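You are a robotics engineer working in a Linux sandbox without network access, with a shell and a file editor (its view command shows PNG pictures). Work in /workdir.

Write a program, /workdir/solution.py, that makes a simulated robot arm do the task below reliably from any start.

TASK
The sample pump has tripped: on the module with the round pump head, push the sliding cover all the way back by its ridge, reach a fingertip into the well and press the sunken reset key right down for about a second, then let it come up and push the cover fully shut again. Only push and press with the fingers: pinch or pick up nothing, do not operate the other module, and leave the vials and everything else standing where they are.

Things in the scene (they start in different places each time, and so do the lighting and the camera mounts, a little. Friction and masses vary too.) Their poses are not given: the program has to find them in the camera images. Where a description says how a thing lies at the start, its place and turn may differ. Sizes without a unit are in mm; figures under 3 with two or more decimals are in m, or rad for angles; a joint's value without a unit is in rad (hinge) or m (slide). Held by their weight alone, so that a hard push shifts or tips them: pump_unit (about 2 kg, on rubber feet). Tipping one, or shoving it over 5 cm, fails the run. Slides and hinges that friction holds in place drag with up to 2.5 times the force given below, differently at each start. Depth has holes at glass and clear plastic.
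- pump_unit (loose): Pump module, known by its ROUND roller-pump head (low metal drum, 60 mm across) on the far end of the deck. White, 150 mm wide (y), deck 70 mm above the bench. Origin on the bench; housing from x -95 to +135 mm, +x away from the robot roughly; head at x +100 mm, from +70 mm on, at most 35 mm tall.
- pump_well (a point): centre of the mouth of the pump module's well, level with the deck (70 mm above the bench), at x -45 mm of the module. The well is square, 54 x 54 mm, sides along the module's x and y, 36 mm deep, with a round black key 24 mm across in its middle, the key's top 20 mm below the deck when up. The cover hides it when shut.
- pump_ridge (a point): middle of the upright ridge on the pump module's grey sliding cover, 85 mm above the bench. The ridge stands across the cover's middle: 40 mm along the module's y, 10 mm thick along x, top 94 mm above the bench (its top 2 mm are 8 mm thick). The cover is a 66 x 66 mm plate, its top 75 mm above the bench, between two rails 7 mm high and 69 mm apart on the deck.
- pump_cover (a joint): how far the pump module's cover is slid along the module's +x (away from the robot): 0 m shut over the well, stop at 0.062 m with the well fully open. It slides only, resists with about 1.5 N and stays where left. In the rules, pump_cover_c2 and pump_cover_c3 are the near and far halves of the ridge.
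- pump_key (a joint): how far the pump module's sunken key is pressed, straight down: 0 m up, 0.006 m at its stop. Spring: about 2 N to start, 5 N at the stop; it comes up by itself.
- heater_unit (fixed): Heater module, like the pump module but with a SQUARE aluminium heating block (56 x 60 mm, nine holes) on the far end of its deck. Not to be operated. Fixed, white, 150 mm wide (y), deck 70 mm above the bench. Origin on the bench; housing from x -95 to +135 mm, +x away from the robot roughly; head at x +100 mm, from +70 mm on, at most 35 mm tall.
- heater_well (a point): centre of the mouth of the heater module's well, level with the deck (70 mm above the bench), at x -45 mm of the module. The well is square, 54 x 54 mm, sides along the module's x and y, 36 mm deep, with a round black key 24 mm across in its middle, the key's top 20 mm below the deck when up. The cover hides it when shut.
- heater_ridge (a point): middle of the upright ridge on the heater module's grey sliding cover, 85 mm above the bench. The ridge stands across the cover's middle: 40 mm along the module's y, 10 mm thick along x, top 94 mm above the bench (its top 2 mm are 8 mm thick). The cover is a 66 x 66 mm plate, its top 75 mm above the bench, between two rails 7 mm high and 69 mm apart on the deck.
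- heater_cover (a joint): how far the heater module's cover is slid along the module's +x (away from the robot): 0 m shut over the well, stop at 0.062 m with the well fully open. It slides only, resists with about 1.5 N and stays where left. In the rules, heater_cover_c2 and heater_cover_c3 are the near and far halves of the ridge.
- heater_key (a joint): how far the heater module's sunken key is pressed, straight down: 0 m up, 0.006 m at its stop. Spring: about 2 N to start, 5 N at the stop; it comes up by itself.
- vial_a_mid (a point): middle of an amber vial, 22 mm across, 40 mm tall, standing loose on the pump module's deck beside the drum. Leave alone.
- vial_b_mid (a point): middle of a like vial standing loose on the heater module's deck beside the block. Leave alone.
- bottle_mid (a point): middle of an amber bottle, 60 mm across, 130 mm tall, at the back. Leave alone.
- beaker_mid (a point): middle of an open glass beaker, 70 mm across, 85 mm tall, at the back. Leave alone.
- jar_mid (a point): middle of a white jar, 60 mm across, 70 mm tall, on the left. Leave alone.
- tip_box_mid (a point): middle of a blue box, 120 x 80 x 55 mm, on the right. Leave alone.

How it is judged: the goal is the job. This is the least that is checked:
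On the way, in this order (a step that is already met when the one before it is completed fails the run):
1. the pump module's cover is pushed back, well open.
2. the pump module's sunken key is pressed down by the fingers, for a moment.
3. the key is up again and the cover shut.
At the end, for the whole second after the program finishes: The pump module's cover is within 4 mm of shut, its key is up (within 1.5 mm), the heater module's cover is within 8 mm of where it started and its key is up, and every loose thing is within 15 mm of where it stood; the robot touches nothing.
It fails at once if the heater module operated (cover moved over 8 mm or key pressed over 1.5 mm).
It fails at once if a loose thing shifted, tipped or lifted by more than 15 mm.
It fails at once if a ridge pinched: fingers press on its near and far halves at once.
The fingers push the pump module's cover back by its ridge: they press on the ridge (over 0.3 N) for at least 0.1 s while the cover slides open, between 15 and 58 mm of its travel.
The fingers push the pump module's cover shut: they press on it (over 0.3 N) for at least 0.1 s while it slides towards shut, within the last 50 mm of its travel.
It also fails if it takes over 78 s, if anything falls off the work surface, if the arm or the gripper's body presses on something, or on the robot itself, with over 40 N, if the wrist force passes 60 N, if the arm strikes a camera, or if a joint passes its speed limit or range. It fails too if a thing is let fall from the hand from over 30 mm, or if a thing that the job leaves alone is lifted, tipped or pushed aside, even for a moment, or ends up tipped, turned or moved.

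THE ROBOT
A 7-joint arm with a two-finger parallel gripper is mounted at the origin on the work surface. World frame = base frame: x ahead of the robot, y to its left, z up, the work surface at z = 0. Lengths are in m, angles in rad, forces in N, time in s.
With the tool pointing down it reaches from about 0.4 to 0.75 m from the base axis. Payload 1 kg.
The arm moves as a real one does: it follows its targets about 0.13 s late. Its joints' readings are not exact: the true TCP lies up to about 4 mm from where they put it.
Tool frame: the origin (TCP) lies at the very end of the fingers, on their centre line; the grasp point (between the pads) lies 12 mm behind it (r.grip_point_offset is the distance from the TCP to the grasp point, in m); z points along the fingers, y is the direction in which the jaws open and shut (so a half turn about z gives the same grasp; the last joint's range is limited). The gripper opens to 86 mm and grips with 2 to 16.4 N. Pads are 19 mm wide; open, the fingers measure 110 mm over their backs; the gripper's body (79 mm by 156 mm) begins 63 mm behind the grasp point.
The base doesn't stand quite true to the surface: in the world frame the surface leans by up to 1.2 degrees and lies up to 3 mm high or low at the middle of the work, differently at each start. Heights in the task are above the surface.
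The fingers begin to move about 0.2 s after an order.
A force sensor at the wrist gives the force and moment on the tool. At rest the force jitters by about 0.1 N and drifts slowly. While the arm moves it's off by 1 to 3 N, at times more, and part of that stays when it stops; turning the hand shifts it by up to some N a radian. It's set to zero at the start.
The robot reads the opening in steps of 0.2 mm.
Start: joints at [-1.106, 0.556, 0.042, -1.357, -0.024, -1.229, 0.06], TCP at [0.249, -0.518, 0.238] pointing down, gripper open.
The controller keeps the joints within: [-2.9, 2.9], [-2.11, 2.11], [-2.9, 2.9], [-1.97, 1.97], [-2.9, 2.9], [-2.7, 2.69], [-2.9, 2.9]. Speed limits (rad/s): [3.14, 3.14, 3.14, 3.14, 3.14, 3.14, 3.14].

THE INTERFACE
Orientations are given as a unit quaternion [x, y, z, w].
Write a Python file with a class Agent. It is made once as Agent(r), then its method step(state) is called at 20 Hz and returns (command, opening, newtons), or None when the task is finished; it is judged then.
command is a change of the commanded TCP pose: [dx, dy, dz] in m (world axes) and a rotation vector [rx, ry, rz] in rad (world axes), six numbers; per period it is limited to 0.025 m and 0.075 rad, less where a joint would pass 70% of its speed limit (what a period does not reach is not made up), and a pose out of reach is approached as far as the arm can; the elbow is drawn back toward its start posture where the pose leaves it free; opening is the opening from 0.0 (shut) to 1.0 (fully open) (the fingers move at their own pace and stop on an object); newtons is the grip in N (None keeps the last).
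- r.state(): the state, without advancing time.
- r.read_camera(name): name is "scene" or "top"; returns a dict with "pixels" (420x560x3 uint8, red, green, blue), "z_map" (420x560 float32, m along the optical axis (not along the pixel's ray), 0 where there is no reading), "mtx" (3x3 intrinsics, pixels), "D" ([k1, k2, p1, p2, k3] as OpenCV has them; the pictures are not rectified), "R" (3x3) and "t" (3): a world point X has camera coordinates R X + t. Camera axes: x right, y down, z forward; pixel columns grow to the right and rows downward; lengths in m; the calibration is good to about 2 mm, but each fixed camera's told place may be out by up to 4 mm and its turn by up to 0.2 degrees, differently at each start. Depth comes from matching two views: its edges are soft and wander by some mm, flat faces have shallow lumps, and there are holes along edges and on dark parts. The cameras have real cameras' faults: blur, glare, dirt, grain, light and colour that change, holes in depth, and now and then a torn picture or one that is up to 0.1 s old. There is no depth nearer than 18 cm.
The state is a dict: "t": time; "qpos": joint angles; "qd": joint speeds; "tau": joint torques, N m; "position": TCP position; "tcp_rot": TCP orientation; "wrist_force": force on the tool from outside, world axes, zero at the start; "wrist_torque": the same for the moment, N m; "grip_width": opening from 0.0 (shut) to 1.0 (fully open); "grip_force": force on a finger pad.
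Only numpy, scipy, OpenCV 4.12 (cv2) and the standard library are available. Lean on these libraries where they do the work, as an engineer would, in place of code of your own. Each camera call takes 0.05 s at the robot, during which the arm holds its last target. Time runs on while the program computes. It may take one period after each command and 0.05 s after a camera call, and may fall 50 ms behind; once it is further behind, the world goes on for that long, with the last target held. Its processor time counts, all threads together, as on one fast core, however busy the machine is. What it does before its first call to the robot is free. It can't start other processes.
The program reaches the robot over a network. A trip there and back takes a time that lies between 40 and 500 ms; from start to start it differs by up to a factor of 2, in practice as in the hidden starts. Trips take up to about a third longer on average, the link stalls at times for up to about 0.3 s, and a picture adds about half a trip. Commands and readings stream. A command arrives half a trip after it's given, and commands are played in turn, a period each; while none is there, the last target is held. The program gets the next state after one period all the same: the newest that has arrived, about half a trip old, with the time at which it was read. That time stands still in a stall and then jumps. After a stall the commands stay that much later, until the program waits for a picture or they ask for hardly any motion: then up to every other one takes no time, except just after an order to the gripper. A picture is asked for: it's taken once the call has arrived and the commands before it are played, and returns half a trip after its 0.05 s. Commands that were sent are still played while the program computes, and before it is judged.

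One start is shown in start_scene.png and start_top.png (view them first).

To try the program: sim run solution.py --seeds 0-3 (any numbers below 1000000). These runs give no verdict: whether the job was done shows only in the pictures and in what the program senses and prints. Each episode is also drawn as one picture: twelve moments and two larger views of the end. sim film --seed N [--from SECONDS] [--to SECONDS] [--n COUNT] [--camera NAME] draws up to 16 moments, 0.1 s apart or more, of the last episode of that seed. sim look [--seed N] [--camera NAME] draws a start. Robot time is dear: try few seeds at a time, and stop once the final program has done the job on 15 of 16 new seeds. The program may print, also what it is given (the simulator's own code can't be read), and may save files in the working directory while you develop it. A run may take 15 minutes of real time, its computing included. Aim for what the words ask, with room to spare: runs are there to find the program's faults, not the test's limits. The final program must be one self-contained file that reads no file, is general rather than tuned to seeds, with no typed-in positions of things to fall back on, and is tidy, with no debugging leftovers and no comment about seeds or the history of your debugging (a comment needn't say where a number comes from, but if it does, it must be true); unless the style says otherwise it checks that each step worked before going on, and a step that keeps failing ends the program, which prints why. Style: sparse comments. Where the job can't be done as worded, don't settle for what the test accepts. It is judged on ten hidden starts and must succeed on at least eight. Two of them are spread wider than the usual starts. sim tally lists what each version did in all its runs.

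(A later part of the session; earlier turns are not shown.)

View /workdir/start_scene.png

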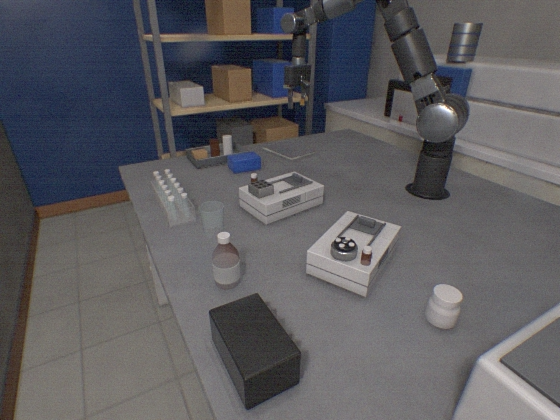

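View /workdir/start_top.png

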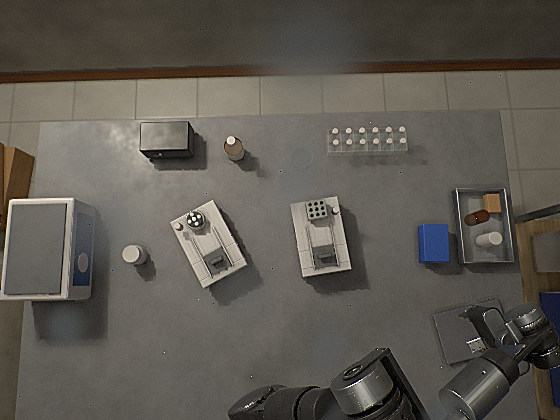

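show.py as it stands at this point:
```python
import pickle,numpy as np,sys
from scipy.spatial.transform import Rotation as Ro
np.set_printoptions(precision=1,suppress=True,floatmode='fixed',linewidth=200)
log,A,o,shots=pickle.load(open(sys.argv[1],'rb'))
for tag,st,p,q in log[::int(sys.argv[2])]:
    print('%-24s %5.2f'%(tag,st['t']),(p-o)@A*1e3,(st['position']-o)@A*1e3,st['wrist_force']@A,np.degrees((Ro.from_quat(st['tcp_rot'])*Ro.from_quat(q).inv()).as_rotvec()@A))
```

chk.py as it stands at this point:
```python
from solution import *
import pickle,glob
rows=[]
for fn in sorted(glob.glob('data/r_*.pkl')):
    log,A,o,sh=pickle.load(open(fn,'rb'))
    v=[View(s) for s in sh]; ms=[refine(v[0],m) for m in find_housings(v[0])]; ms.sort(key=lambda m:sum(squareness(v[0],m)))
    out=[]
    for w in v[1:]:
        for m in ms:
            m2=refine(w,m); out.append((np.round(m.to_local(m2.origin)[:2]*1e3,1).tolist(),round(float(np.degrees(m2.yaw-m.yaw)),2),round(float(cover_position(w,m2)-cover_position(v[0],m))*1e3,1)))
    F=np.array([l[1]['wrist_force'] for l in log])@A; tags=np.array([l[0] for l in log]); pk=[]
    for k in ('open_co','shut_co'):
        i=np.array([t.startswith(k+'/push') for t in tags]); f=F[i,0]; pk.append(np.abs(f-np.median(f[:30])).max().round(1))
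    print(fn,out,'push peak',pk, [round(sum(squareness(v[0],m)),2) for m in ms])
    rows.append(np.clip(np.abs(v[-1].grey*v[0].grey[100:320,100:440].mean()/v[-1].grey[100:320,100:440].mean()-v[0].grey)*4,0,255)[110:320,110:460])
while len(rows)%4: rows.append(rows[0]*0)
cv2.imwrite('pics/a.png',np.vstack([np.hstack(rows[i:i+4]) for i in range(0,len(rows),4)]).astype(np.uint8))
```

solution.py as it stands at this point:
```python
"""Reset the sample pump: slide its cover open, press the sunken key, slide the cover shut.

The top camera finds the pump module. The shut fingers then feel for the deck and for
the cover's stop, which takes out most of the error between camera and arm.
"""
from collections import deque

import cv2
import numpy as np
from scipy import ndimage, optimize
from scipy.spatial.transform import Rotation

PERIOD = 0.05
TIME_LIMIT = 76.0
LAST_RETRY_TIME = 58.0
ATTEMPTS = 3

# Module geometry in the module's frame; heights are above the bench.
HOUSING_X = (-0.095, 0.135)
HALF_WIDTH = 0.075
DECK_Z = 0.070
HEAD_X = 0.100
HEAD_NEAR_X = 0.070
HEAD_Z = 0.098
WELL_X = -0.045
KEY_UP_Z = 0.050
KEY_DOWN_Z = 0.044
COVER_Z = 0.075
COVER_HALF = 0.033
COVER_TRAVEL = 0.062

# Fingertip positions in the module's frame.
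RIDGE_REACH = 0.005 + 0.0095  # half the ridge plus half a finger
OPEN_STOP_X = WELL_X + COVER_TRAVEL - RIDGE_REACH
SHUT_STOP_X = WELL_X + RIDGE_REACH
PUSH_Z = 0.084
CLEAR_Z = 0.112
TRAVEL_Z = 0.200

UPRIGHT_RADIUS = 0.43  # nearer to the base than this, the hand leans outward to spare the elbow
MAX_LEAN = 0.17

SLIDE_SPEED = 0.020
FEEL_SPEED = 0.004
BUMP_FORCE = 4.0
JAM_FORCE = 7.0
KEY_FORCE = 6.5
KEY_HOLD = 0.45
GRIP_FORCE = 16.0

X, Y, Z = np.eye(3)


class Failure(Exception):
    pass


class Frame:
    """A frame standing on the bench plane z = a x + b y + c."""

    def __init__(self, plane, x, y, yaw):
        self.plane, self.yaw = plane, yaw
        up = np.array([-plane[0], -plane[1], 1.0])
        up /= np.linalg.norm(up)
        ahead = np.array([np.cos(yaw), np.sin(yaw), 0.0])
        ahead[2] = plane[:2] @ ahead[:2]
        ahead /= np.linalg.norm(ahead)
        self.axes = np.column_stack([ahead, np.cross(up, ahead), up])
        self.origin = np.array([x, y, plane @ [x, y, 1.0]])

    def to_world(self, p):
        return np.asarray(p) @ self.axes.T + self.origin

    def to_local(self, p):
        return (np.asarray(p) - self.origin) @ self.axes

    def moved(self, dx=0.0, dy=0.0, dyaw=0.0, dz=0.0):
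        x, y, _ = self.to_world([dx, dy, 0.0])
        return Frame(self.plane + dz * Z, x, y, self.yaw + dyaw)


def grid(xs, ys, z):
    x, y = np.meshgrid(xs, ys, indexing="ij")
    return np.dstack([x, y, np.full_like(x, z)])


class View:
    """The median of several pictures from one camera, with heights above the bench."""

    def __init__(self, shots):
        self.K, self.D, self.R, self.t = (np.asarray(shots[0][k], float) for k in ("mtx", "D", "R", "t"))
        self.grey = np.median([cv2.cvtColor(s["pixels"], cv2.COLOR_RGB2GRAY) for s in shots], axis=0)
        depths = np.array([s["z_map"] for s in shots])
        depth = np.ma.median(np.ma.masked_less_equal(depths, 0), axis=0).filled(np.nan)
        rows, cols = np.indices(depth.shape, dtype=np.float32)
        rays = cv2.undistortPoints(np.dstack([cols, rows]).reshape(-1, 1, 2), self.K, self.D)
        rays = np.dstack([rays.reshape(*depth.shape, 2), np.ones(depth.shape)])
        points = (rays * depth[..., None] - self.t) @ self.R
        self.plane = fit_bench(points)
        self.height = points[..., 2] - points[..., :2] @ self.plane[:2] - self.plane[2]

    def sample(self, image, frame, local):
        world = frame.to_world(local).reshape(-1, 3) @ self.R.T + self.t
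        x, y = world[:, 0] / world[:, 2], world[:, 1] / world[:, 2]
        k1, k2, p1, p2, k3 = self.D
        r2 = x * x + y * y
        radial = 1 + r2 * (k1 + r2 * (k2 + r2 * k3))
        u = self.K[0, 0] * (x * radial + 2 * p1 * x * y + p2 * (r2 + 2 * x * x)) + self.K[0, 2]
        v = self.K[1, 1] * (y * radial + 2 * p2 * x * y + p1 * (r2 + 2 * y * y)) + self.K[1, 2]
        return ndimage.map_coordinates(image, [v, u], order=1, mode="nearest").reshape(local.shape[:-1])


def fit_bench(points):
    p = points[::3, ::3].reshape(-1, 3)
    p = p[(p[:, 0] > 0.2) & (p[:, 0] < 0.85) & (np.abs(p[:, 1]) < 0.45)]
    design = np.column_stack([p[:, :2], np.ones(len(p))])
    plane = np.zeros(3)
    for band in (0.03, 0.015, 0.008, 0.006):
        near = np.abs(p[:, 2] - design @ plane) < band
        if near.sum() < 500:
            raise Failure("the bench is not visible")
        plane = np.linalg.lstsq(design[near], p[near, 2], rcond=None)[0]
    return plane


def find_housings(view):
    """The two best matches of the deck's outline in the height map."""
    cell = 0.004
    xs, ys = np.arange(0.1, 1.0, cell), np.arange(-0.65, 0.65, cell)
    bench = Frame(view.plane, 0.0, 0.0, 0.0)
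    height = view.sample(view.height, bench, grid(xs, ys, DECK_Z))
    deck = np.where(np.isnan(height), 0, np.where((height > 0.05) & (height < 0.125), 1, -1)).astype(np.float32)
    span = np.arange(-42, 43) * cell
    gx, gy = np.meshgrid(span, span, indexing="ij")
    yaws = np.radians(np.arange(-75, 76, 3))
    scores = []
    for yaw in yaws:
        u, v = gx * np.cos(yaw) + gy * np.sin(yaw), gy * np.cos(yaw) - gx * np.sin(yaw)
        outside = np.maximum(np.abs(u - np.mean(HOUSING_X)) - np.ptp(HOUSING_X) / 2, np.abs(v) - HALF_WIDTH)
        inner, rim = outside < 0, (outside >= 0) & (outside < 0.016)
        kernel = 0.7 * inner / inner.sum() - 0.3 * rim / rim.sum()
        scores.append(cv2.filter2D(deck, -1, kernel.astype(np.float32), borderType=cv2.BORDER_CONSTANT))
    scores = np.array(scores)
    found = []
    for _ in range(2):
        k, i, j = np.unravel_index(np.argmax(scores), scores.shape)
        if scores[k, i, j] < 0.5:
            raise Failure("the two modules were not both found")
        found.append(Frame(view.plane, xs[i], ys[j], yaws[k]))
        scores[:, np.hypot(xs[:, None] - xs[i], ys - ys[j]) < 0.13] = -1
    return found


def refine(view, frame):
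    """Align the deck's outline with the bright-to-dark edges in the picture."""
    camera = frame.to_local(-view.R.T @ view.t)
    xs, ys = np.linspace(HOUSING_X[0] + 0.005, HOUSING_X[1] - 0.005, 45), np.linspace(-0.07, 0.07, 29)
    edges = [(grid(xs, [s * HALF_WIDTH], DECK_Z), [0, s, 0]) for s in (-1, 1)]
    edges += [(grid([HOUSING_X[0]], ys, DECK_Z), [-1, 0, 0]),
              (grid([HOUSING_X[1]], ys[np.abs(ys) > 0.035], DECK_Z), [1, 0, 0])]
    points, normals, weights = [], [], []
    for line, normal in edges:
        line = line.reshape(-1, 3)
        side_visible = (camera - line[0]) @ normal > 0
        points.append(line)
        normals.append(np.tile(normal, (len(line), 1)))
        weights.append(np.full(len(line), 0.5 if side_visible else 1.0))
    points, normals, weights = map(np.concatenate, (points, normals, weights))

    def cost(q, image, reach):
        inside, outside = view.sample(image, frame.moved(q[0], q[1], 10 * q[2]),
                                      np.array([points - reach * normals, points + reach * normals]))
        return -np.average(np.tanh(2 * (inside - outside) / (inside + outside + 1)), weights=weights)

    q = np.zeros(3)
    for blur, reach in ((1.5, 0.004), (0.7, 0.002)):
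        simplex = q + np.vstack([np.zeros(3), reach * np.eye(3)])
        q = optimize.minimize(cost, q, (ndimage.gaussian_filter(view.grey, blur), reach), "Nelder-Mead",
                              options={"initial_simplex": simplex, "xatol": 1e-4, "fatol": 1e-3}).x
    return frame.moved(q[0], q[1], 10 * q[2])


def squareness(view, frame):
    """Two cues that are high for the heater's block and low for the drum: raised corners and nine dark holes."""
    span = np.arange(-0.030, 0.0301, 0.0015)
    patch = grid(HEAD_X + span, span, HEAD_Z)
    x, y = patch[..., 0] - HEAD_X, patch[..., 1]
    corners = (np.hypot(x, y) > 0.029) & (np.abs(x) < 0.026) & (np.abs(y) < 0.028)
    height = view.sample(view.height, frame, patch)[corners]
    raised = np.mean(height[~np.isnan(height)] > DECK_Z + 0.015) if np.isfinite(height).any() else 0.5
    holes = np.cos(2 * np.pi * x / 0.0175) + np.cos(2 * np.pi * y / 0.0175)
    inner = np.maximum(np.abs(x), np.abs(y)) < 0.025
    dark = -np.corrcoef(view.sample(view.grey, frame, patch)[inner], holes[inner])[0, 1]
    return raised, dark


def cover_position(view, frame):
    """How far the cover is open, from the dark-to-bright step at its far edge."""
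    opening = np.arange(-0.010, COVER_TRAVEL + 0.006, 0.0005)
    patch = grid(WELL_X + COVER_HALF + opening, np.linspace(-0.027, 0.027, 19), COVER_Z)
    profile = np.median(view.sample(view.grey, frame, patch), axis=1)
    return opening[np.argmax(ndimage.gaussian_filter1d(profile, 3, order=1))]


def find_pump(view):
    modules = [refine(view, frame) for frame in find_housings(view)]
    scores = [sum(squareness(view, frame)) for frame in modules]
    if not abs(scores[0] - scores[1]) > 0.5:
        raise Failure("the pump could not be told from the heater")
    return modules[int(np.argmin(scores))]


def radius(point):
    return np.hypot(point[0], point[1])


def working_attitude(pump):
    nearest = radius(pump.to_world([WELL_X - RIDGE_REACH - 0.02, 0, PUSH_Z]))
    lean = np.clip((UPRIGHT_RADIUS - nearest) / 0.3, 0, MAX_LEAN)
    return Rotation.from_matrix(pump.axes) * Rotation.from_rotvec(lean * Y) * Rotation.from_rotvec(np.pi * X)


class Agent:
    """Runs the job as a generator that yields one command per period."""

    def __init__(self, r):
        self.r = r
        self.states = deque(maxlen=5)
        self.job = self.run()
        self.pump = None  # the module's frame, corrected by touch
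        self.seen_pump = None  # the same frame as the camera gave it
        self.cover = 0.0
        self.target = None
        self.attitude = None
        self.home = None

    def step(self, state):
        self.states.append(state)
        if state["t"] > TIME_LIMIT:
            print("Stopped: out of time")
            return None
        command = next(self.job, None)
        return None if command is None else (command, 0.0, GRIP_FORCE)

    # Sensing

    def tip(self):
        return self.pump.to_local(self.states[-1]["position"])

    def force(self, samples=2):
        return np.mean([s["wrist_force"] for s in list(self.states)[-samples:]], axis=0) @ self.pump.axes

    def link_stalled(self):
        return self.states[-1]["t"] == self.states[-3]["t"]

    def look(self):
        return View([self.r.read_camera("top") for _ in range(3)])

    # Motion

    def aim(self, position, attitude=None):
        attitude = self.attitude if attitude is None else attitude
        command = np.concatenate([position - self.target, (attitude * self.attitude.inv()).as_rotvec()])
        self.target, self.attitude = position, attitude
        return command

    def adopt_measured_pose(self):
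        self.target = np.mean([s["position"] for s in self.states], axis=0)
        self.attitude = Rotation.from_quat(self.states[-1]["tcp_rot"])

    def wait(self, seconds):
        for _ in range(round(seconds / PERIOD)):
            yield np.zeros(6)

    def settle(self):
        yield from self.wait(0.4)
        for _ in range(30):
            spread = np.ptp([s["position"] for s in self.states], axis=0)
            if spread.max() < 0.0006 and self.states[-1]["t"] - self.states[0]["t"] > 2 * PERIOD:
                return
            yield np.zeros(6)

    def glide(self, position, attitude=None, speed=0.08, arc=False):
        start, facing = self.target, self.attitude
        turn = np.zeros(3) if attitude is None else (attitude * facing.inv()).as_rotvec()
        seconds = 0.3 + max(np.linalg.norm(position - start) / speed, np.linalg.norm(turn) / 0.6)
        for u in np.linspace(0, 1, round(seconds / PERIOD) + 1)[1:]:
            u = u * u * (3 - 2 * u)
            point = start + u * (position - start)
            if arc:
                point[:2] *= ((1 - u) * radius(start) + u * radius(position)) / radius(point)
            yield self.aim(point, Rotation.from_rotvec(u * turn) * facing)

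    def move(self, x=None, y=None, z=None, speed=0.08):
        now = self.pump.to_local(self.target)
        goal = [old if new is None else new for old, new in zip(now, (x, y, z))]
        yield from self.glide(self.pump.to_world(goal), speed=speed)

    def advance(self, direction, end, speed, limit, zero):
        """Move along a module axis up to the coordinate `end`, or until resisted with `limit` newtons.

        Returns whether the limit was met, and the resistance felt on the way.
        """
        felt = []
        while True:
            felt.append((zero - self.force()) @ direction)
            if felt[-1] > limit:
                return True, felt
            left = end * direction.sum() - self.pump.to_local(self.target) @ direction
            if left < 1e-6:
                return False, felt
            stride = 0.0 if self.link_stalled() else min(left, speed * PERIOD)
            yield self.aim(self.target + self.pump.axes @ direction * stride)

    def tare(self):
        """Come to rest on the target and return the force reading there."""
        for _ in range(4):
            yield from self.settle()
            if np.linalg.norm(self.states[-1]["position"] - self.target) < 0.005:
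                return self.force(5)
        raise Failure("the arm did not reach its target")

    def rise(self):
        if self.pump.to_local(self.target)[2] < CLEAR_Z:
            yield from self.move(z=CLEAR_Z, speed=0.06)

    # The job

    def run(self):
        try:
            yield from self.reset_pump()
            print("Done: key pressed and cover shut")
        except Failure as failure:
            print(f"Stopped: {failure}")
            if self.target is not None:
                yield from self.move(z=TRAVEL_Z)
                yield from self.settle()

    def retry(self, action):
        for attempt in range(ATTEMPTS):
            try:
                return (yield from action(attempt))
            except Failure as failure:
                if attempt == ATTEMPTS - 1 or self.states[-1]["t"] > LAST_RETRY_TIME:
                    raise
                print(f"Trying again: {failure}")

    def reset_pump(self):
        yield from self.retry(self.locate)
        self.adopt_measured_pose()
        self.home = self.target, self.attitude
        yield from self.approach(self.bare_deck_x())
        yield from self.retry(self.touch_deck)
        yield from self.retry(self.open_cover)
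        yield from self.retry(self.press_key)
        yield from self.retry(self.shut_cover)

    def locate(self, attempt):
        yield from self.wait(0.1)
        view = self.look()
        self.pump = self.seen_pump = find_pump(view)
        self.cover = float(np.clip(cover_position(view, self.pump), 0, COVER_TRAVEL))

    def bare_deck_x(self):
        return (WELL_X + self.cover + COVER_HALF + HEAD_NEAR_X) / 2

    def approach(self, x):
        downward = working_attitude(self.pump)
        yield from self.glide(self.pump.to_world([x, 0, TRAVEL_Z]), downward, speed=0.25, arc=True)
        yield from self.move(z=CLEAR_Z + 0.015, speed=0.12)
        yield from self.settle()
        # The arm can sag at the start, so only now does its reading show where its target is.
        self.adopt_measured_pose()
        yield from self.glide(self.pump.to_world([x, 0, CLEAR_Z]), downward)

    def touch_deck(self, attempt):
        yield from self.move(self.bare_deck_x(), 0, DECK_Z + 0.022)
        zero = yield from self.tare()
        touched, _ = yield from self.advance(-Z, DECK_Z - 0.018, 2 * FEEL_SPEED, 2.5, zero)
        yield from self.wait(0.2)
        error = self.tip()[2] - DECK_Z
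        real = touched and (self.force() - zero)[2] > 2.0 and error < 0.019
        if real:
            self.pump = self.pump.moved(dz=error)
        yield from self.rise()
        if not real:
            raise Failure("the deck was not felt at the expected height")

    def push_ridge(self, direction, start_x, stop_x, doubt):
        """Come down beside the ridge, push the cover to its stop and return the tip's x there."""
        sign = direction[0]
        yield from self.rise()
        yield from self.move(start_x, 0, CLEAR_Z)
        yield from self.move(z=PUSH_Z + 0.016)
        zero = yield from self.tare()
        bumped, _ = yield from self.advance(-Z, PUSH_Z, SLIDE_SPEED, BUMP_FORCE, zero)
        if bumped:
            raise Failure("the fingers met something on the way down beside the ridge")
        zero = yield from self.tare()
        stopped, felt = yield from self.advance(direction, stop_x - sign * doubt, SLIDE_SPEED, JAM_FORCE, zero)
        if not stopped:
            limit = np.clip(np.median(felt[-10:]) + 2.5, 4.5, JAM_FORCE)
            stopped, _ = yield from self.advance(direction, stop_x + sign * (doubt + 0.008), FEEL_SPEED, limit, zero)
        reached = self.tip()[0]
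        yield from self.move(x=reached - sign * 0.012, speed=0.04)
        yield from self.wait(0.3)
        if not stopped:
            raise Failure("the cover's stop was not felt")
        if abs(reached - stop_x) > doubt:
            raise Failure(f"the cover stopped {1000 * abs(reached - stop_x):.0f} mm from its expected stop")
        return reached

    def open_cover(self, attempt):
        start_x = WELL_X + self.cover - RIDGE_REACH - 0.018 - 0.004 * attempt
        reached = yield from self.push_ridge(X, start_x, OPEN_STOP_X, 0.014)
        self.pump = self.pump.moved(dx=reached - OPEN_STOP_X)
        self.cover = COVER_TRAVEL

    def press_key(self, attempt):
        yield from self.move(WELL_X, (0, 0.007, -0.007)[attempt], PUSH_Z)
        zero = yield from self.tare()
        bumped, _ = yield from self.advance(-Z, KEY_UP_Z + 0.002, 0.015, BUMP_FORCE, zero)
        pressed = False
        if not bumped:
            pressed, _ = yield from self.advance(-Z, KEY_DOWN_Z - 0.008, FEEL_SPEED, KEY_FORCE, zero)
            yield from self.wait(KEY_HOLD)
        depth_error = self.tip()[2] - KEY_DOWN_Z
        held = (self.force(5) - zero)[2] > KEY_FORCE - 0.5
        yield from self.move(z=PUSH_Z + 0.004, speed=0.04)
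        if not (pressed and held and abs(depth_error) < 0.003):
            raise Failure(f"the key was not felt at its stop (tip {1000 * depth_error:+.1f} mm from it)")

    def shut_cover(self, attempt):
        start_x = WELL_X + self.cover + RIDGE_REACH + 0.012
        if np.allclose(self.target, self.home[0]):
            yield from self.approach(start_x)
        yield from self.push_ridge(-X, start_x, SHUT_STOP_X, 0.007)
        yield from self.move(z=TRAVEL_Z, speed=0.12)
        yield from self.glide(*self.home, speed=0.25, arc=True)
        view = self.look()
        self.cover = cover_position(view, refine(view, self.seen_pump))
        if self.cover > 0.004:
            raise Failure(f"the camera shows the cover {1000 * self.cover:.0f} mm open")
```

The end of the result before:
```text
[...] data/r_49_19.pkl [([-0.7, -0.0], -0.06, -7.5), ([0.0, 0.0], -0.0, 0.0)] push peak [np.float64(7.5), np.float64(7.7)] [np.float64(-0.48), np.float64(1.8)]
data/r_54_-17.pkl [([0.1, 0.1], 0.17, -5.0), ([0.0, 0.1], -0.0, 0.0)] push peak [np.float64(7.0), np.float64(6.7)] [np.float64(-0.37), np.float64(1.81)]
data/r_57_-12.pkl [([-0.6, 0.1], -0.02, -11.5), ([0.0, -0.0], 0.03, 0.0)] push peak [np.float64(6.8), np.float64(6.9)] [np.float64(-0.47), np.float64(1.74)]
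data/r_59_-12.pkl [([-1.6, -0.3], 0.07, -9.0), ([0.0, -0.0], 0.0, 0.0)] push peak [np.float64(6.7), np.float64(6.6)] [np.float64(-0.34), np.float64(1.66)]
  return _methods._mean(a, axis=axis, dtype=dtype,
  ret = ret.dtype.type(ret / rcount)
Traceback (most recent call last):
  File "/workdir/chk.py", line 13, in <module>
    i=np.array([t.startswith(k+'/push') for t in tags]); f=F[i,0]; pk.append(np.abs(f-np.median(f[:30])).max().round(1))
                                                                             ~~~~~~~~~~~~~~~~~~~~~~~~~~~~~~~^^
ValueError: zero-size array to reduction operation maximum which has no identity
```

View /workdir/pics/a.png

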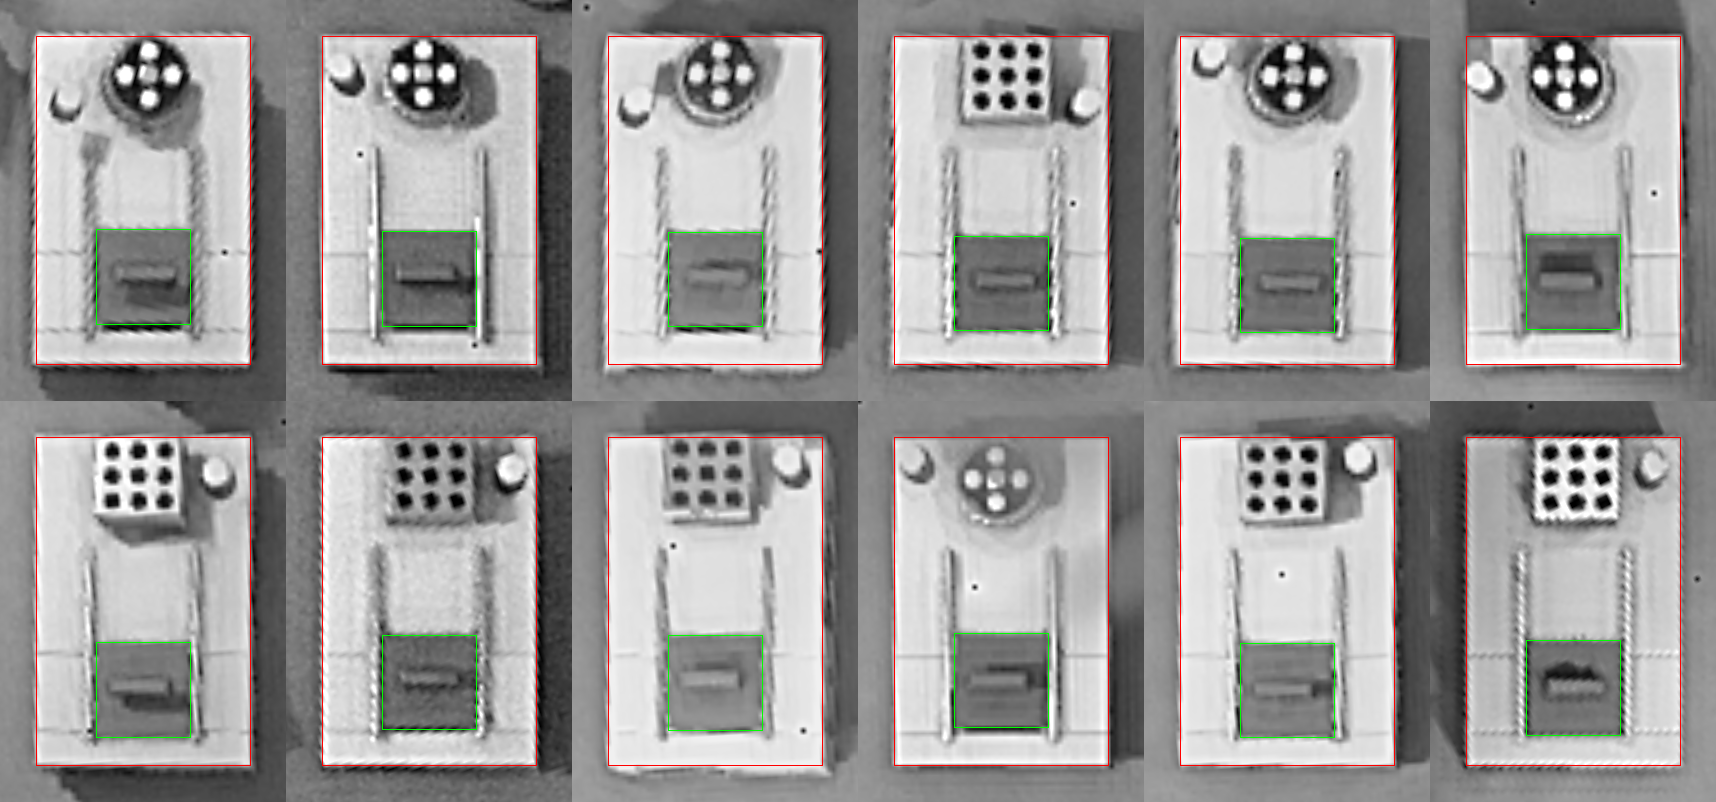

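```bash
cd /workdir; for f in 49_10 49_19; do python3 show.py data/r_$f.pkl 1 > /tmp/l; n=$(grep -n 'shut_co/push_ri/push_ri/advance' /tmp/l | awk -F: 'p&&$1>p+1{c++; if(c==2){print p; f=1; exit}} {p=$1} END{if(!f)print p}'); sed -n "$((n-14)),$((n+24))p" /tmp/l | cut -c9-; echo; done;  python3 show.py data/r_49_10.pkl 1 > /tmp/l; n=$(grep -n 'open_co/push_ri/push_ri/advance' /tmp/l | tail -1| cut -d: -f1); sed -n "$((n-12)),$((n+24))p" /tmp/l | cut -c9-
```

```text
push_ri/push_ri/advance 43.38 [-34.1  -0.0  84.0] [-30.0   0.1  84.4] [-2.2  0.4 -1.4] [ 0.0 -0.2  0.0]
push_ri/push_ri/advance 43.46 [-34.3  -0.0  84.0] [-30.0   0.1  84.5] [-1.9  0.5 -1.5] [ 0.0 -0.3  0.0]
push_ri/push_ri/advance 43.51 [-34.5  -0.0  84.0] [-30.0   0.1  84.5] [-1.8  0.5 -1.6] [ 0.0 -0.3  0.0]
push_ri/push_ri/advance 43.56 [-34.7  -0.0  84.0] [-30.0   0.1  84.5] [-1.4  0.6 -1.7] [ 0.0 -0.3  0.0]
push_ri/push_ri/advance 43.60 [-34.9  -0.0  84.0] [-30.0   0.1  84.5] [-1.5  0.3 -1.9] [ 0.0 -0.4  0.0]
push_ri/push_ri/advance 43.64 [-35.1  -0.0  84.0] [-30.0   0.1  84.5] [-1.2  0.3 -1.8] [ 0.0 -0.4  0.0]
push_ri/push_ri/advance 43.69 [-35.3  -0.0  84.0] [-30.0   0.1  84.5] [-1.0  0.4 -2.0] [ 0.0 -0.4  0.0]
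push_ri/push_ri/advance 43.72 [-35.5  -0.0  84.0] [-30.1   0.1  84.5] [-1.4  0.0 -2.3] [ 0.0 -0.4  0.0]
push_ri/push_ri/advance 43.77 [-35.7  -0.0  84.0] [-30.6  -0.2  84.5] [-1.5 -0.4 -1.6] [ 0.0 -0.4  0.0]
push_ri/push_ri/advance 43.85 [-35.9  -0.0  84.0] [-31.5  -0.7  84.5] [-1.9 -0.4 -1.8] [-0.0 -0.3 -0.0]
push_ri/push_ri/advance 43.88 [-36.1  -0.0  84.0] [-31.6  -0.8  84.5] [-1.6 -0.7 -1.8] [-0.0 -0.3  0.0]
push_ri/push_ri/advance 43.88 [-36.3  -0.0  84.0] [-31.6  -0.8  84.5] [-1.6 -0.7 -1.8] [-0.0 -0.3  0.0]
push_ri/push_ri/advance 44.00 [-36.5  -0.0  84.0] [-31.6  -0.8  84.5] [-1.3 -0.5 -2.1] [-0.0 -0.4  0.0]
push_ri/push_ri/advance 44.05 [-36.7  -0.0  84.0] [-31.6  -0.8  84.5] [-1.2 -0.7 -2.2] [-0.0 -0.4  0.0]
push_ri/push_ri/advance 44.10 [-36.9  -0.0  84.0] [-31.6  -0.8  84.5] [-0.9 -0.6 -2.2] [-0.0 -0.4  0.0]
push_ri/push_ri/move 44.15 [-36.7  -0.0  84.0] [-31.6  -0.8  84.5] [-0.7 -0.5 -2.5] [-0.0 -0.4  0.0]
push_ri/push_ri/move 44.19 [-36.1  -0.0  84.0] [-31.7  -0.8  84.5] [-0.4 -0.5 -2.7] [-0.0 -0.5  0.0]
push_ri/push_ri/move 44.23 [-35.1  -0.0  84.0] [-31.9  -0.9  84.5] [-0.4 -0.7 -2.3] [-0.0 -0.4  0.0]
push_ri/push_ri/move 44.27 [-33.9  -0.0  84.0] [-32.6  -1.2  84.5] [-1.1 -0.7 -2.4] [-0.1 -0.4  0.0]
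push_ri/push_ri/move 44.36 [-32.4  -0.0  84.0] [-33.3  -1.5  84.5] [-1.8 -1.1 -2.4] [-0.1 -0.3  0.0]
push_ri/push_ri/move 44.39 [-30.8  -0.0  84.0] [-33.3  -1.5  84.5] [-1.6 -1.0 -2.4] [-0.1 -0.3  0.0]
push_ri/push_ri/move 44.42 [-29.1  -0.0  84.0] [-33.3  -1.5  84.5] [-1.6 -0.8 -2.2] [-0.1 -0.4  0.0]
push_ri/push_ri/move 44.48 [-27.4  -0.0  84.0] [-33.3  -1.5  84.5] [-1.3 -0.8 -2.4] [-0.1 -0.4  0.0]
push_ri/push_ri/move 44.52 [-25.7  -0.0  84.0] [-33.3  -1.5  84.5] [-0.9 -0.9 -2.7] [-0.1 -0.4  0.0]
push_ri/push_ri/move 44.58 [-24.1  -0.0  84.0] [-33.3  -1.5  84.5] [-0.9 -0.9 -2.8] [-0.1 -0.4  0.0]
push_ri/push_ri/move 44.63 [-22.7  -0.0  84.0] [-33.3  -1.5  84.5] [-0.9 -1.3 -2.6] [-0.1 -0.4  0.0]
push_ri/push_ri/move 44.68 [-21.4  -0.0  84.0] [-33.3  -1.5  84.5] [-1.0 -1.0 -2.7] [-0.1 -0.4  0.0]
push_ri/push_ri/move 44.75 [-20.5  -0.0  84.0] [-33.3  -1.5  84.5] [-1.3 -1.0 -2.6] [-0.1 -0.4  0.0]
push_ri/push_ri/move 44.81 [-19.9  -0.0  84.0] [-33.3  -1.4  84.6] [-1.7 -1.3 -4.8] [-0.1 -0.4  0.0]
push_ri/push_ri/move 44.86 [-19.6  -0.0  84.0] [-33.3  -1.5  85.2] [-2.9 -1.8 -3.9] [-0.1 -0.3  0.0]
push_ri/push_ri/wait 44.89 [-19.6  -0.0  84.0] [-33.2  -1.7  86.0] [-3.2 -2.2 -2.1] [-0.1 -0.2  0.0]
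push_ri/push_ri/wait 44.94 [-19.6  -0.0  84.0] [-33.2  -1.8  86.9] [-5.2 -2.7 -1.2] [-0.2  0.0  0.0]
push_ri/push_ri/wait 44.99 [-19.6  -0.0  84.0] [-33.0  -1.8  86.8] [-7.0 -2.6  0.9] [-0.2  0.3 -0.0]
push_ri/push_ri/wait 45.04 [-19.6  -0.0  84.0] [-31.8  -2.3  86.3] [-7.5 -3.1  1.8] [-0.2  0.4 -0.1]
push_ri/push_ri/wait 45.08 [-19.6  -0.0  84.0] [-29.4  -2.6  85.9] [-8.2 -3.3  1.3] [-0.2  0.3 -0.2]
push_ri/push_ri/wait 45.12 [-19.6  -0.0  84.0] [-27.0  -2.8  85.7] [-7.7 -3.5  1.5] [-0.2  0.2 -0.2]
move             45.17 [-19.6  -0.0  84.5] [-24.8  -2.5  85.4] [-7.5 -3.4  1.6] [-0.2  0.2 -0.1]
move             45.26 [-19.6  -0.0  86.1] [-22.4  -1.2  84.7] [-7.7 -2.6  1.2] [-0.1  0.2 -0.1]
move             45.31 [-19.6  -0.0  88.6] [-21.4  -0.9  84.5] [-7.7 -2.3  0.9] [-0.1  0.1 -0.0]

push_ri/push_ri/advance 41.97 [-31.7   0.0  84.0] [-29.3  -0.1  84.3] [ 5.7 -0.9  1.6] [-0.0  0.0 -0.0]
push_ri/push_ri/advance 42.02 [-31.9   0.0  84.0] [-29.5  -0.1  84.3] [ 5.6 -0.9  1.4] [-0.0  0.0 -0.0]
push_ri/push_ri/advance 42.08 [-32.1   0.0  84.0] [-29.7  -0.1  84.3] [ 5.5 -1.1  1.2] [-0.0  0.0 -0.0]
push_ri/push_ri/advance 42.12 [-32.3   0.0  84.0] [-29.9  -0.1  84.3] [ 5.7 -1.3  1.5] [-0.0  0.0 -0.0]
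push_ri/push_ri/advance 42.17 [-32.5   0.0  84.0] [-30.1  -0.1  84.3] [ 5.7 -1.1  1.4] [-0.0  0.0 -0.0]
push_ri/push_ri/advance 42.22 [-32.7   0.0  84.0] [-30.3  -0.1  84.3] [ 5.6 -1.1  1.4] [-0.0  0.0 -0.0]
push_ri/push_ri/advance 42.27 [-32.9   0.0  84.0] [-30.5  -0.1  84.3] [ 5.5 -1.3  1.4] [-0.0  0.0 -0.0]
push_ri/push_ri/advance 42.33 [-33.1   0.0  84.0] [-30.5  -0.1  84.3] [ 6.0 -1.2  1.3] [-0.0 -0.0 -0.0]
push_ri/push_ri/advance 42.38 [-33.3   0.0  84.0] [-30.5  -0.1  84.3] [ 6.2 -1.0  1.0] [-0.0 -0.1 -0.0]
push_ri/push_ri/advance 42.41 [-33.5   0.0  84.0] [-30.5  -0.1  84.3] [ 6.5 -1.2  0.6] [-0.0 -0.1 -0.0]
push_ri/push_ri/advance 42.46 [-33.7   0.0  84.0] [-30.5  -0.1  84.3] [ 6.8 -1.1  0.6] [-0.0 -0.1 -0.0]
push_ri/push_ri/advance 42.48 [-33.9   0.0  84.0] [-30.5  -0.1  84.4] [ 6.9 -1.1  0.4] [ 0.0 -0.1 -0.0]
push_ri/push_ri/advance 42.52 [-34.1   0.0  84.0] [-30.5  -0.1  84.4] [ 7.3 -1.3 -0.0] [ 0.0 -0.1 -0.0]
push_ri/push_ri/advance 42.63 [-34.3   0.0  84.0] [-30.6  -0.1  84.4] [ 8.4 -1.5 -0.7] [ 0.0 -0.2 -0.0]
push_ri/push_ri/advance 42.64 [-34.5   0.0  84.0] [-30.6  -0.1  84.4] [ 8.3 -1.6 -0.6] [ 0.0 -0.2 -0.0]
push_ri/push_ri/move 42.67 [-34.3   0.0  84.0] [-30.6  -0.1  84.4] [ 8.7 -1.6 -1.0] [ 0.0 -0.2 -0.0]
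push_ri/push_ri/move 42.73 [-33.6   0.0  84.0] [-30.6  -0.1  84.4] [ 9.3 -1.5 -1.4] [ 0.0 -0.2 -0.0]
push_ri/push_ri/move 42.83 [-32.6   0.0  84.0] [-30.6  -0.0  84.4] [10.1 -1.8 -2.4] [ 0.0 -0.3  0.0]
push_ri/push_ri/move 42.88 [-31.3   0.0  84.0] [-30.6  -0.0  84.5] [10.4 -1.6 -2.5] [ 0.0 -0.3  0.0]
push_ri/push_ri/move 42.92 [-29.9   0.0  84.0] [-30.6  -0.0  84.5] [10.1 -1.6 -2.6] [ 0.0 -0.3 -0.0]
push_ri/push_ri/move 42.98 [-28.2   0.0  84.0] [-30.6  -0.0  84.5] [10.6 -1.7 -2.9] [ 0.0 -0.4  0.0]
push_ri/push_ri/move 43.02 [-26.5   0.0  84.0] [-30.6  -0.0  84.5] [10.7 -1.8 -3.1] [ 0.0 -0.4 -0.0]
push_ri/push_ri/move 43.09 [-24.8   0.0  84.0] [-30.6  -0.0  84.5] [11.1 -1.5 -3.6] [ 0.1 -0.4 -0.0]
push_ri/push_ri/move 43.14 [-23.2   0.0  84.0] [-30.6  -0.0  84.5] [11.3 -1.7 -3.9] [ 0.1 -0.5 -0.0]
push_ri/push_ri/move 43.15 [-21.7   0.0  84.0] [-30.6  -0.0  84.5] [11.4 -1.8 -3.8] [ 0.1 -0.5 -0.0]
push_ri/push_ri/move 43.17 [-20.5   0.0  84.0] [-30.7  -0.0  84.5] [11.3 -1.7 -4.0] [ 0.1 -0.5 -0.0]
push_ri/push_ri/move 43.23 [-19.5   0.0  84.0] [-31.0  -0.1  84.5] [10.3 -1.7 -3.2] [ 0.1 -0.4 -0.0]
push_ri/push_ri/move 43.33 [-18.8   0.0  84.0] [-31.0  -0.1  84.5] [10.4 -1.5 -3.4] [ 0.1 -0.4  0.0]
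push_ri/push_ri/move 43.38 [-18.6   0.0  84.0] [-31.1  -0.0  84.6] [10.3 -2.1 -5.2] [ 0.0 -0.4  0.1]
push_ri/push_ri/wait 43.43 [-18.6   0.0  84.0] [-31.0   0.0  84.8] [ 9.3 -2.1 -5.6] [ 0.0 -0.2  0.1]
push_ri/push_ri/wait 43.48 [-18.6   0.0  84.0] [-31.0   0.0  85.7] [ 7.3 -1.8 -3.3] [-0.0 -0.1  0.1]
push_ri/push_ri/wait 43.51 [-18.6   0.0  84.0] [-31.0   0.0  86.0] [ 5.9 -2.2 -2.3] [-0.0 -0.0  0.0]
push_ri/push_ri/wait 43.56 [-18.6   0.0  84.0] [-30.8  -0.0  86.1] [ 4.3 -1.5  0.2] [-0.1  0.2 -0.0]
push_ri/push_ri/wait 43.64 [-18.6   0.0  84.0] [-27.5  -0.9  85.5] [ 3.5 -1.6 -0.4] [-0.1  0.3 -0.2]
push_ri/push_ri/wait 43.68 [-18.6   0.0  84.0] [-25.2  -1.3  85.4] [ 4.1 -2.0 -0.0] [-0.1  0.2 -0.2]
move             43.73 [-18.6   0.0  84.5] [-23.0  -1.3  85.2] [ 4.9 -1.8  0.2] [-0.1  0.1 -0.2]
move             43.77 [-18.6   0.0  86.1] [-22.0  -0.9  84.9] [ 4.8 -2.0 -0.8] [-0.1  0.1 -0.2]
move             43.82 [-18.6   0.0  88.6] [-20.8  -0.4  84.6] [ 4.7 -1.4 -0.2] [-0.0  0.1 -0.1]
move             43.88 [-18.6   0.0  92.0] [-19.9  -0.3  84.4] [ 4.2 -2.2 -0.6] [-0.0  0.1 -0.1]

push_ri/push_ri/advance 22.38 [ 4.1  0.0 84.0] [ 2.4 -0.0 84.2] [-11.5  -1.4  -0.6] [-0.0  0.1 -0.0]
push_ri/push_ri/advance 22.43 [ 4.3  0.0 84.0] [ 2.4 -0.0 84.2] [-11.7  -1.5  -0.3] [-0.0  0.1 -0.0]
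push_ri/push_ri/advance 22.48 [ 4.5  0.0 84.0] [ 2.4 -0.0 84.2] [-11.8  -1.6  -0.3] [-0.0  0.1 -0.0]
push_ri/push_ri/advance 22.52 [ 4.7  0.0 84.0] [ 2.4 -0.0 84.2] [-12.2  -1.6  -0.3] [-0.0  0.1 -0.0]
push_ri/push_ri/advance 22.57 [ 4.9  0.0 84.0] [ 2.4 -0.0 84.2] [-12.3  -1.7  -0.1] [-0.0  0.1 -0.0]
push_ri/push_ri/advance 22.62 [ 5.1  0.0 84.0] [ 2.5 -0.0 84.2] [-12.8  -1.6   0.0] [-0.0  0.1 -0.0]
push_ri/push_ri/advance 22.71 [ 5.3  0.0 84.0] [ 2.5 -0.0 84.2] [-12.8  -1.5   0.3] [-0.0  0.2 -0.0]
push_ri/push_ri/advance 22.75 [ 5.5  0.0 84.0] [ 2.5 -0.0 84.2] [-13.1  -1.5   0.3] [-0.0  0.2 -0.0]
push_ri/push_ri/advance 22.80 [ 5.7  0.0 84.0] [ 2.5 -0.0 84.2] [-13.2  -1.5   0.2] [-0.0  0.2 -0.0]
push_ri/push_ri/advance 22.83 [ 5.9  0.0 84.0] [ 2.5 -0.0 84.2] [-13.1  -1.4   0.5] [-0.0  0.2 -0.0]
push_ri/push_ri/advance 22.88 [ 6.1  0.0 84.0] [ 2.5 -0.0 84.2] [-13.4  -1.4   0.4] [-0.0  0.3 -0.0]
push_ri/push_ri/advance 22.93 [ 6.3  0.0 84.0] [ 2.5 -0.0 84.2] [-13.8  -1.3   0.6] [-0.0  0.3 -0.0]
push_ri/push_ri/advance 23.01 [ 6.5  0.0 84.0] [ 2.5 -0.0 84.2] [-14.1  -1.3   0.9] [-0.0  0.3  0.0]
push_ri/push_ri/move 23.04 [ 6.3  0.0 84.0] [ 2.5 -0.0 84.2] [-14.0  -1.5   1.1] [-0.0  0.4 -0.0]
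push_ri/push_ri/move 23.09 [ 5.6  0.0 84.0] [ 2.5 -0.0 84.2] [-14.2  -1.6   1.2] [-0.0  0.4 -0.0]
push_ri/push_ri/move 23.17 [ 4.6  0.0 84.0] [ 2.5 -0.0 84.2] [-14.6  -1.5   1.3] [-0.0  0.4  0.0]
push_ri/push_ri/move 23.22 [ 3.3  0.0 84.0] [ 2.5 -0.0 84.2] [-14.8  -1.4   1.5] [-0.0  0.5  0.0]
push_ri/push_ri/move 23.25 [ 1.8  0.0 84.0] [ 2.5 -0.0 84.2] [-14.9  -1.5   1.6] [-0.0  0.5  0.0]
push_ri/push_ri/move 23.30 [ 0.2  0.0 84.0] [ 2.5 -0.0 84.2] [-15.1  -1.4   1.8] [-0.1  0.5  0.0]
push_ri/push_ri/move 23.35 [-1.5  0.0 84.0] [ 2.5 -0.0 84.2] [-15.2  -1.4   1.9] [-0.1  0.5  0.0]
push_ri/push_ri/move 23.40 [-3.2  0.0 84.0] [ 2.5 -0.0 84.2] [-15.4  -1.5   2.1] [-0.1  0.6  0.0]
push_ri/push_ri/move 23.46 [-4.8  0.0 84.0] [ 2.5 -0.0 84.2] [-15.6  -1.5   2.4] [-0.1  0.6  0.0]
push_ri/push_ri/move 23.51 [-6.3  0.0 84.0] [ 2.5 -0.0 84.2] [-15.7  -1.4   2.6] [-0.1  0.6  0.0]
push_ri/push_ri/move 23.56 [-7.6  0.0 84.0] [ 2.5 -0.0 84.2] [-15.6  -1.5   2.3] [-0.1  0.6  0.0]
push_ri/push_ri/move 23.61 [-8.6  0.0 84.0] [ 2.5 -0.0 84.2] [-15.7  -1.5   2.4] [-0.1  0.6  0.0]
push_ri/push_ri/move 23.66 [-9.3  0.0 84.0] [ 2.5 -0.0 84.2] [-15.8  -1.4   2.2] [-0.1  0.6 -0.0]
push_ri/push_ri/move 23.71 [-9.5  0.0 84.0] [ 2.5 -0.0 84.1] [-15.7  -1.4   4.3] [-0.1  0.6  0.0]
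push_ri/push_ri/wait 23.76 [-9.5  0.0 84.0] [ 2.5 -0.1 84.0] [-14.8  -0.7   7.1] [-0.0  0.5  0.0]
push_ri/push_ri/wait 23.81 [-9.5  0.0 84.0] [ 2.5 -0.1 83.8] [-13.7  -0.5   8.7] [-0.0  0.3  0.0]
push_ri/push_ri/wait 23.82 [-9.5  0.0 84.0] [ 2.5 -0.1 83.8] [-13.0  -0.4   8.5] [-0.0  0.3  0.0]
push_ri/push_ri/wait 23.88 [-9.5  0.0 84.0] [ 2.4 -0.1 83.8] [-12.2  -0.3   7.5] [0.0 0.1 0.0]
push_ri/push_ri/wait 23.97 [-9.5  0.0 84.0] [ 2.2 -0.4 83.2] [-8.7 -1.9  2.6] [ 0.0 -0.3  0.1]
push_ri/push_ri/wait 24.02 [-9.5  0.0 84.0] [ 1.5 -1.1 82.8] [-7.1 -2.6  0.6] [-0.0 -0.5  0.1]
press_k/move     24.06 [-10.0   0.0  84.0] [-0.7 -1.4 82.9] [-7.8 -2.5  0.2] [-0.0 -0.4 -0.0]
press_k/move     24.06 [-11.2   0.0  84.0] [-0.7 -1.4 82.9] [-7.8 -2.5  0.2] [-0.0 -0.4 -0.0]
press_k/move     24.06 [-13.2   0.0  84.0] [-0.7 -1.4 82.9] [-7.8 -2.5  0.2] [-0.0 -0.4 -0.0]
press_k/move     24.06 [-15.7   0.0  84.0] [-0.7 -1.4 82.9] [-7.8 -2.5  0.2] [-0.0 -0.4 -0.0]
```

```bash
cd /workdir; cat > an.py <<'E'
import pickle,glob,numpy as np
for fn in sorted(glob.glob('data/r_*.pkl')):
    log,A,o,sh=pickle.load(open(fn,'rb'))
    F=np.array([l[1]['wrist_force'] for l in log])@A; P=(np.array([l[1]['position'] for l in log])-o)@A; C=(np.array([l[2] for l in log])-o)@A
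    tags=[l[0] for l in log]; out=[]
    for k,sg in (('open_co',1),('shut_co',-1)):
        idx=[i for i in range(1,len(log)) if k in tags[i] and tags[i].endswith('advance') and abs(C[i,2]-C[i-1,2])<1e-5 and abs(C[i,2]-.084)<1e-3]
        idx=np.array(idx); br=np.where(np.diff(idx)>5)[0]; idx=idx[:br[0]+1] if len(br) else idx
        a,b=idx[0],idx[-1]; z=F[a-5:a,0].mean(); f=-sg*(F[:,0]-z); f2=(f+np.roll(f,1))/2
        slow=[i for i in idx if 0<abs(C[i,0]-C[i-1,0])<.00025]; s0=[i for i in slow if i+1 in slow][0]
        stop=(0.0025 if sg>0 else -0.0305)
        pre=[i for i in range(s0,b) if sg*(P[i,0]-stop)<-.0015]
        rise=[f2[i]-np.median(f2[i-30:i-4]) for i in pre]
        out.append('%s drag %.1f fastmax %.1f slow rise max %.2f peak %.1f'%(k,np.median(f2[s0-15:s0]),f2[a:s0].max(),max(rise),f2[b:b+25].max()))
    print(fn,*out,sep=' | ')
E
python3 an.py
```

```text
data/r_49_10.pkl | open_co drag 4.0 fastmax 4.6 slow rise max 0.27 peak 8.3 | shut_co drag 3.9 fastmax 4.7 slow rise max 0.30 peak 7.1
data/r_49_19.pkl | open_co drag 1.9 fastmax 2.3 slow rise max 0.48 peak 7.3 | shut_co drag 1.7 fastmax 2.3 slow rise max 0.28 peak 7.3
data/r_54_-17.pkl | open_co drag 2.0 fastmax 2.6 slow rise max 0.26 peak 6.5 | shut_co drag 2.2 fastmax 2.8 slow rise max 0.22 peak 6.7
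data/r_57_-12.pkl | open_co drag 2.1 fastmax 2.5 slow rise max 0.33 peak 6.5 | shut_co drag 2.2 fastmax 2.8 slow rise max 0.36 peak 6.9
data/r_59_-12.pkl | open_co drag 2.4 fastmax 2.9 slow rise max 0.37 peak 6.5 | shut_co drag 2.3 fastmax 2.7 slow rise max 0.51 peak 6.5
data/r_59_-8.pkl | open_co drag 2.9 fastmax 3.7 slow rise max 0.53 peak 6.8 | shut_co drag 3.8 fastmax 4.1 slow rise max 0.32 peak 6.9
data/r_60_15.pkl | open_co drag 2.8 fastmax 3.2 slow rise max 0.27 peak 7.3 | shut_co drag 2.9 fastmax 3.6 slow rise max 0.23 peak 7.1
data/r_61_22.pkl | open_co drag 2.7 fastmax 3.1 slow rise max 0.28 peak 7.5 | shut_co drag 2.1 fastmax 2.8 slow rise max 0.38 peak 6.6
```

```bash
cd /workdir; python3 - <<'E'
s=open('solution.py').read()
def rep(a,b):
    global s
    assert s.count(a)==1,a
    s=s.replace(a,b)
a=s.index("    def advance("); b=s.index("    def tare(")
s=s[:a]+'''    def advance(self, direction, end, speed, limit, zero, until=None):
        """Move along a module axis to the coordinate `end`; return True if cut short.

        The move ends early at a resistance of `limit` newtons, or when `until(resistance)` holds.
        """
        while True:
            resistance = (zero - self.force()) @ direction
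            if resistance > limit or (until and until(resistance)):
                return True
            left = end * direction.sum() - self.pump.to_local(self.target) @ direction
            if left < 1e-6:
                return False
            stride = 0.0 if self.link_stalled() else min(left, speed * PERIOD)
            yield self.aim(self.target + self.pump.axes @ direction * stride)

'''+s[b:]
rep("touched, _ =","touched =");rep("pressed, _ =","pressed =");s=s.replace("bumped, _ =","bumped =")
a=s.index("        stopped, felt ="); b=s.index("        if not stopped:\n            raise")
s=s[:a]+'''        felt = deque(maxlen=30)

        # The module slides on the bench under little more than the cover's drag, so the stop
        # is taken from a small rise over that drag while the fingertip stands still.
        def at_stop(resistance):
            felt.append(resistance)
            progress = sign * (self.tip()[0] - self.pump.to_local(self.states[0]["position"])[0])
            return resistance > min(np.median(felt), MAX_DRAG) + STOP_RISE and progress < 0.0002

        stopped = yield from self.advance(direction, stop_x - sign * doubt, SLIDE_SPEED, JAM_FORCE, zero, felt.append)
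        if not stopped:
            stopped = yield from self.advance(direction, stop_x + sign * (doubt + 0.004), CREEP_SPEED, JAM_FORCE,
                                              zero, at_stop)
        reached = self.tip()[0]
        for _ in range(3):
            yield self.aim(self.target - self.pump.axes @ direction * 0.005)
        yield from self.wait(0.7)
'''+s[b:]
rep("JAM_FORCE = 7.0\n","JAM_FORCE = 6.5\nMAX_DRAG = 4.3\nSTOP_RISE = 0.9\n")
rep("FEEL_SPEED = 0.004\n","FEEL_SPEED = 0.004\nCREEP_SPEED = 0.0025\n")
rep("OPEN_STOP_X, 0.014)","OPEN_STOP_X, 0.013)")
rep("SHUT_STOP_X, 0.007)","SHUT_STOP_X, 0.004)")
rep("""        self.cover = cover_position(view, refine(view, self.seen_pump))
        if self.cover > 0.004:
            raise Failure(f"the camera shows the cover {1000 * self.cover:.0f} mm open")
""","""        now = refine(view, self.seen_pump)
        self.cover = cover_position(view, now)
        if self.cover > 0.004:
            raise Failure(f"the camera shows the cover {1000 * self.cover:.0f} mm open")
        return np.linalg.norm(now.origin - self.seen_pump.origin)
""")
rep("""        yield from self.retry(self.shut_cover)
""","""        shift = yield from self.retry(self.shut_cover)
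        print(f"Done: key pressed, cover {1000 * abs(self.cover):.1f} mm from shut, module moved {1000 * shift:.1f} mm")
""")
rep("""            print("Done: key pressed and cover shut")
""","")
open('solution.py','w').write(s)
E
mkdir -p old; mv data/r_* old/; cat solution.py devtail.py > dev.py; sim run dev.py --seeds 0-1; sim run dev.py --seeds 4;  sim run dev.py --seeds 7; python3 an.py; python3 chk.py
```

View /workdir/pics/a.png

```text
seed 0: ran (52.43 s, 0.13 s of it while the program computed)
  peaks (forces smoothed over 0.04 s; joint_speed as a share of its limit): {'wrist_N': 17.17, 'joint_speed': 0.24}
  printed:
    stop err -6.2
    key zmin 43.9 bottom 1.34s Fmax 16.3 q4 min -1.91
    stop err -0.0
    Done: key pressed, cover 1.0 mm from shut, module moved 0.8 mm
    t 49.6 key 49_10 origin [0.497 0.105 0.005] yaw -0.6 touch corr [-6.2 -0.  -2.3] final cover 1.0
seed 1: ran (49.85 s, 0.15 s of it while the program computed)
  peaks (forces smoothed over 0.04 s; joint_speed as a share of its limit): {'wrist_N': 12.79, 'joint_speed': 0.17}
  printed:
    stop err 0.4
    key zmin 43.8 bottom 1.28s Fmax 10.5 q4 min -1.6
    stop err -0.0
    Done: key pressed, cover 0.0 mm from shut, module moved 0.1 mm
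    t 47.5 key 59_-12 origin [ 0.597 -0.129  0.001] yaw 8.5 touch corr [0.3 0.  7. ] final cover 0.0
seed 0 drawn, picture: /workdir/pics/film_17_0.png
seed 1 drawn, picture: /workdir/pics/film_17_1.png
2 run
seed 4: ran (52.26 s, 0.17 s of it while the program computed)
  peaks (forces smoothed over 0.04 s; joint_speed as a share of its limit): {'wrist_N': 19.23, 'joint_speed': 0.26}
  printed:
    stop err -2.3
    key zmin 43.9 bottom 1.33s Fmax 14.4 q4 min -1.86
    stop err 0.0
    Done: key pressed, cover 0.0 mm from shut, module moved 0.0 mm
    t 49.6 key 49_19 origin [0.49  0.196 0.004] yaw 4.4 touch corr [-2.4 -0.   5.8] final cover 0.0
seed 4 drawn, picture: /workdir/pics/film_18_4.png
1 run
seed 7: ran (49.42 s, 0.15 s of it while the program computed)
  peaks (forces smoothed over 0.04 s; joint_speed as a share of its limit): {'wrist_N': 14.39, 'joint_speed': 0.17}
  printed:
    stop err -3.8
    key zmin 44.1 bottom 1.25s Fmax 12.1 q4 min -1.67
    stop err -0.1
    Done: key pressed, cover 0.5 mm from shut, module moved 0.0 mm
    t 47.1 key 59_-9 origin [ 0.597 -0.098  0.   ] yaw 6.5 touch corr [-3.8  0.   1.8] final cover 0.5
seed 7 drawn, picture: /workdir/pics/film_19_7.png
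1 run
data/r_49_10.pkl | open_co drag 4.0 fastmax 4.4 slow rise max 0.20 peak 6.3 | shut_co drag 3.8 fastmax 4.5 slow rise max 0.61 peak 5.9
data/r_49_19.pkl | open_co drag 1.9 fastmax 2.3 slow rise max 0.43 peak 5.1 | shut_co drag 1.8 fastmax 2.5 slow rise max 0.39 peak 4.8
data/r_59_-12.pkl | open_co drag 2.3 fastmax 2.7 slow rise max 0.24 peak 4.9 | shut_co drag 2.5 fastmax 3.0 slow rise max 0.27 peak 5.2
data/r_59_-9.pkl | open_co drag 3.1 fastmax 3.5 slow rise max 0.53 peak 5.0 | shut_co drag 3.5 fastmax 4.4 slow rise max 0.32 peak 5.6
data/r_49_10.pkl [([-0.7, -0.3], 0.05, -8.5), ([-0.0, -0.0], -0.01, 0.0)] push peak [np.float64(6.5), np.float64(6.1)] [np.float64(-0.36), np.float64(1.66)]
data/r_49_19.pkl [([-0.0, 0.0], -0.01, -8.0), ([0.0, -0.0], 0.02, 0.0)] push peak [np.float64(5.3), np.float64(4.9)] [np.float64(-0.48), np.float64(1.8)]
data/r_59_-12.pkl [([-0.0, 0.0], 0.04, -9.5), ([0.0, -0.0], 0.02, 0.0)] push peak [np.float64(5.2), np.float64(5.3)] [np.float64(-0.34), np.float64(1.66)]
data/r_59_-9.pkl [([0.0, 0.0], -0.01, -2.0), ([-0.0, 0.0], -0.03, 0.0)] push peak [np.float64(5.4), np.float64(5.6)] [np.float64(-0.35), np.float64(1.81)]
```

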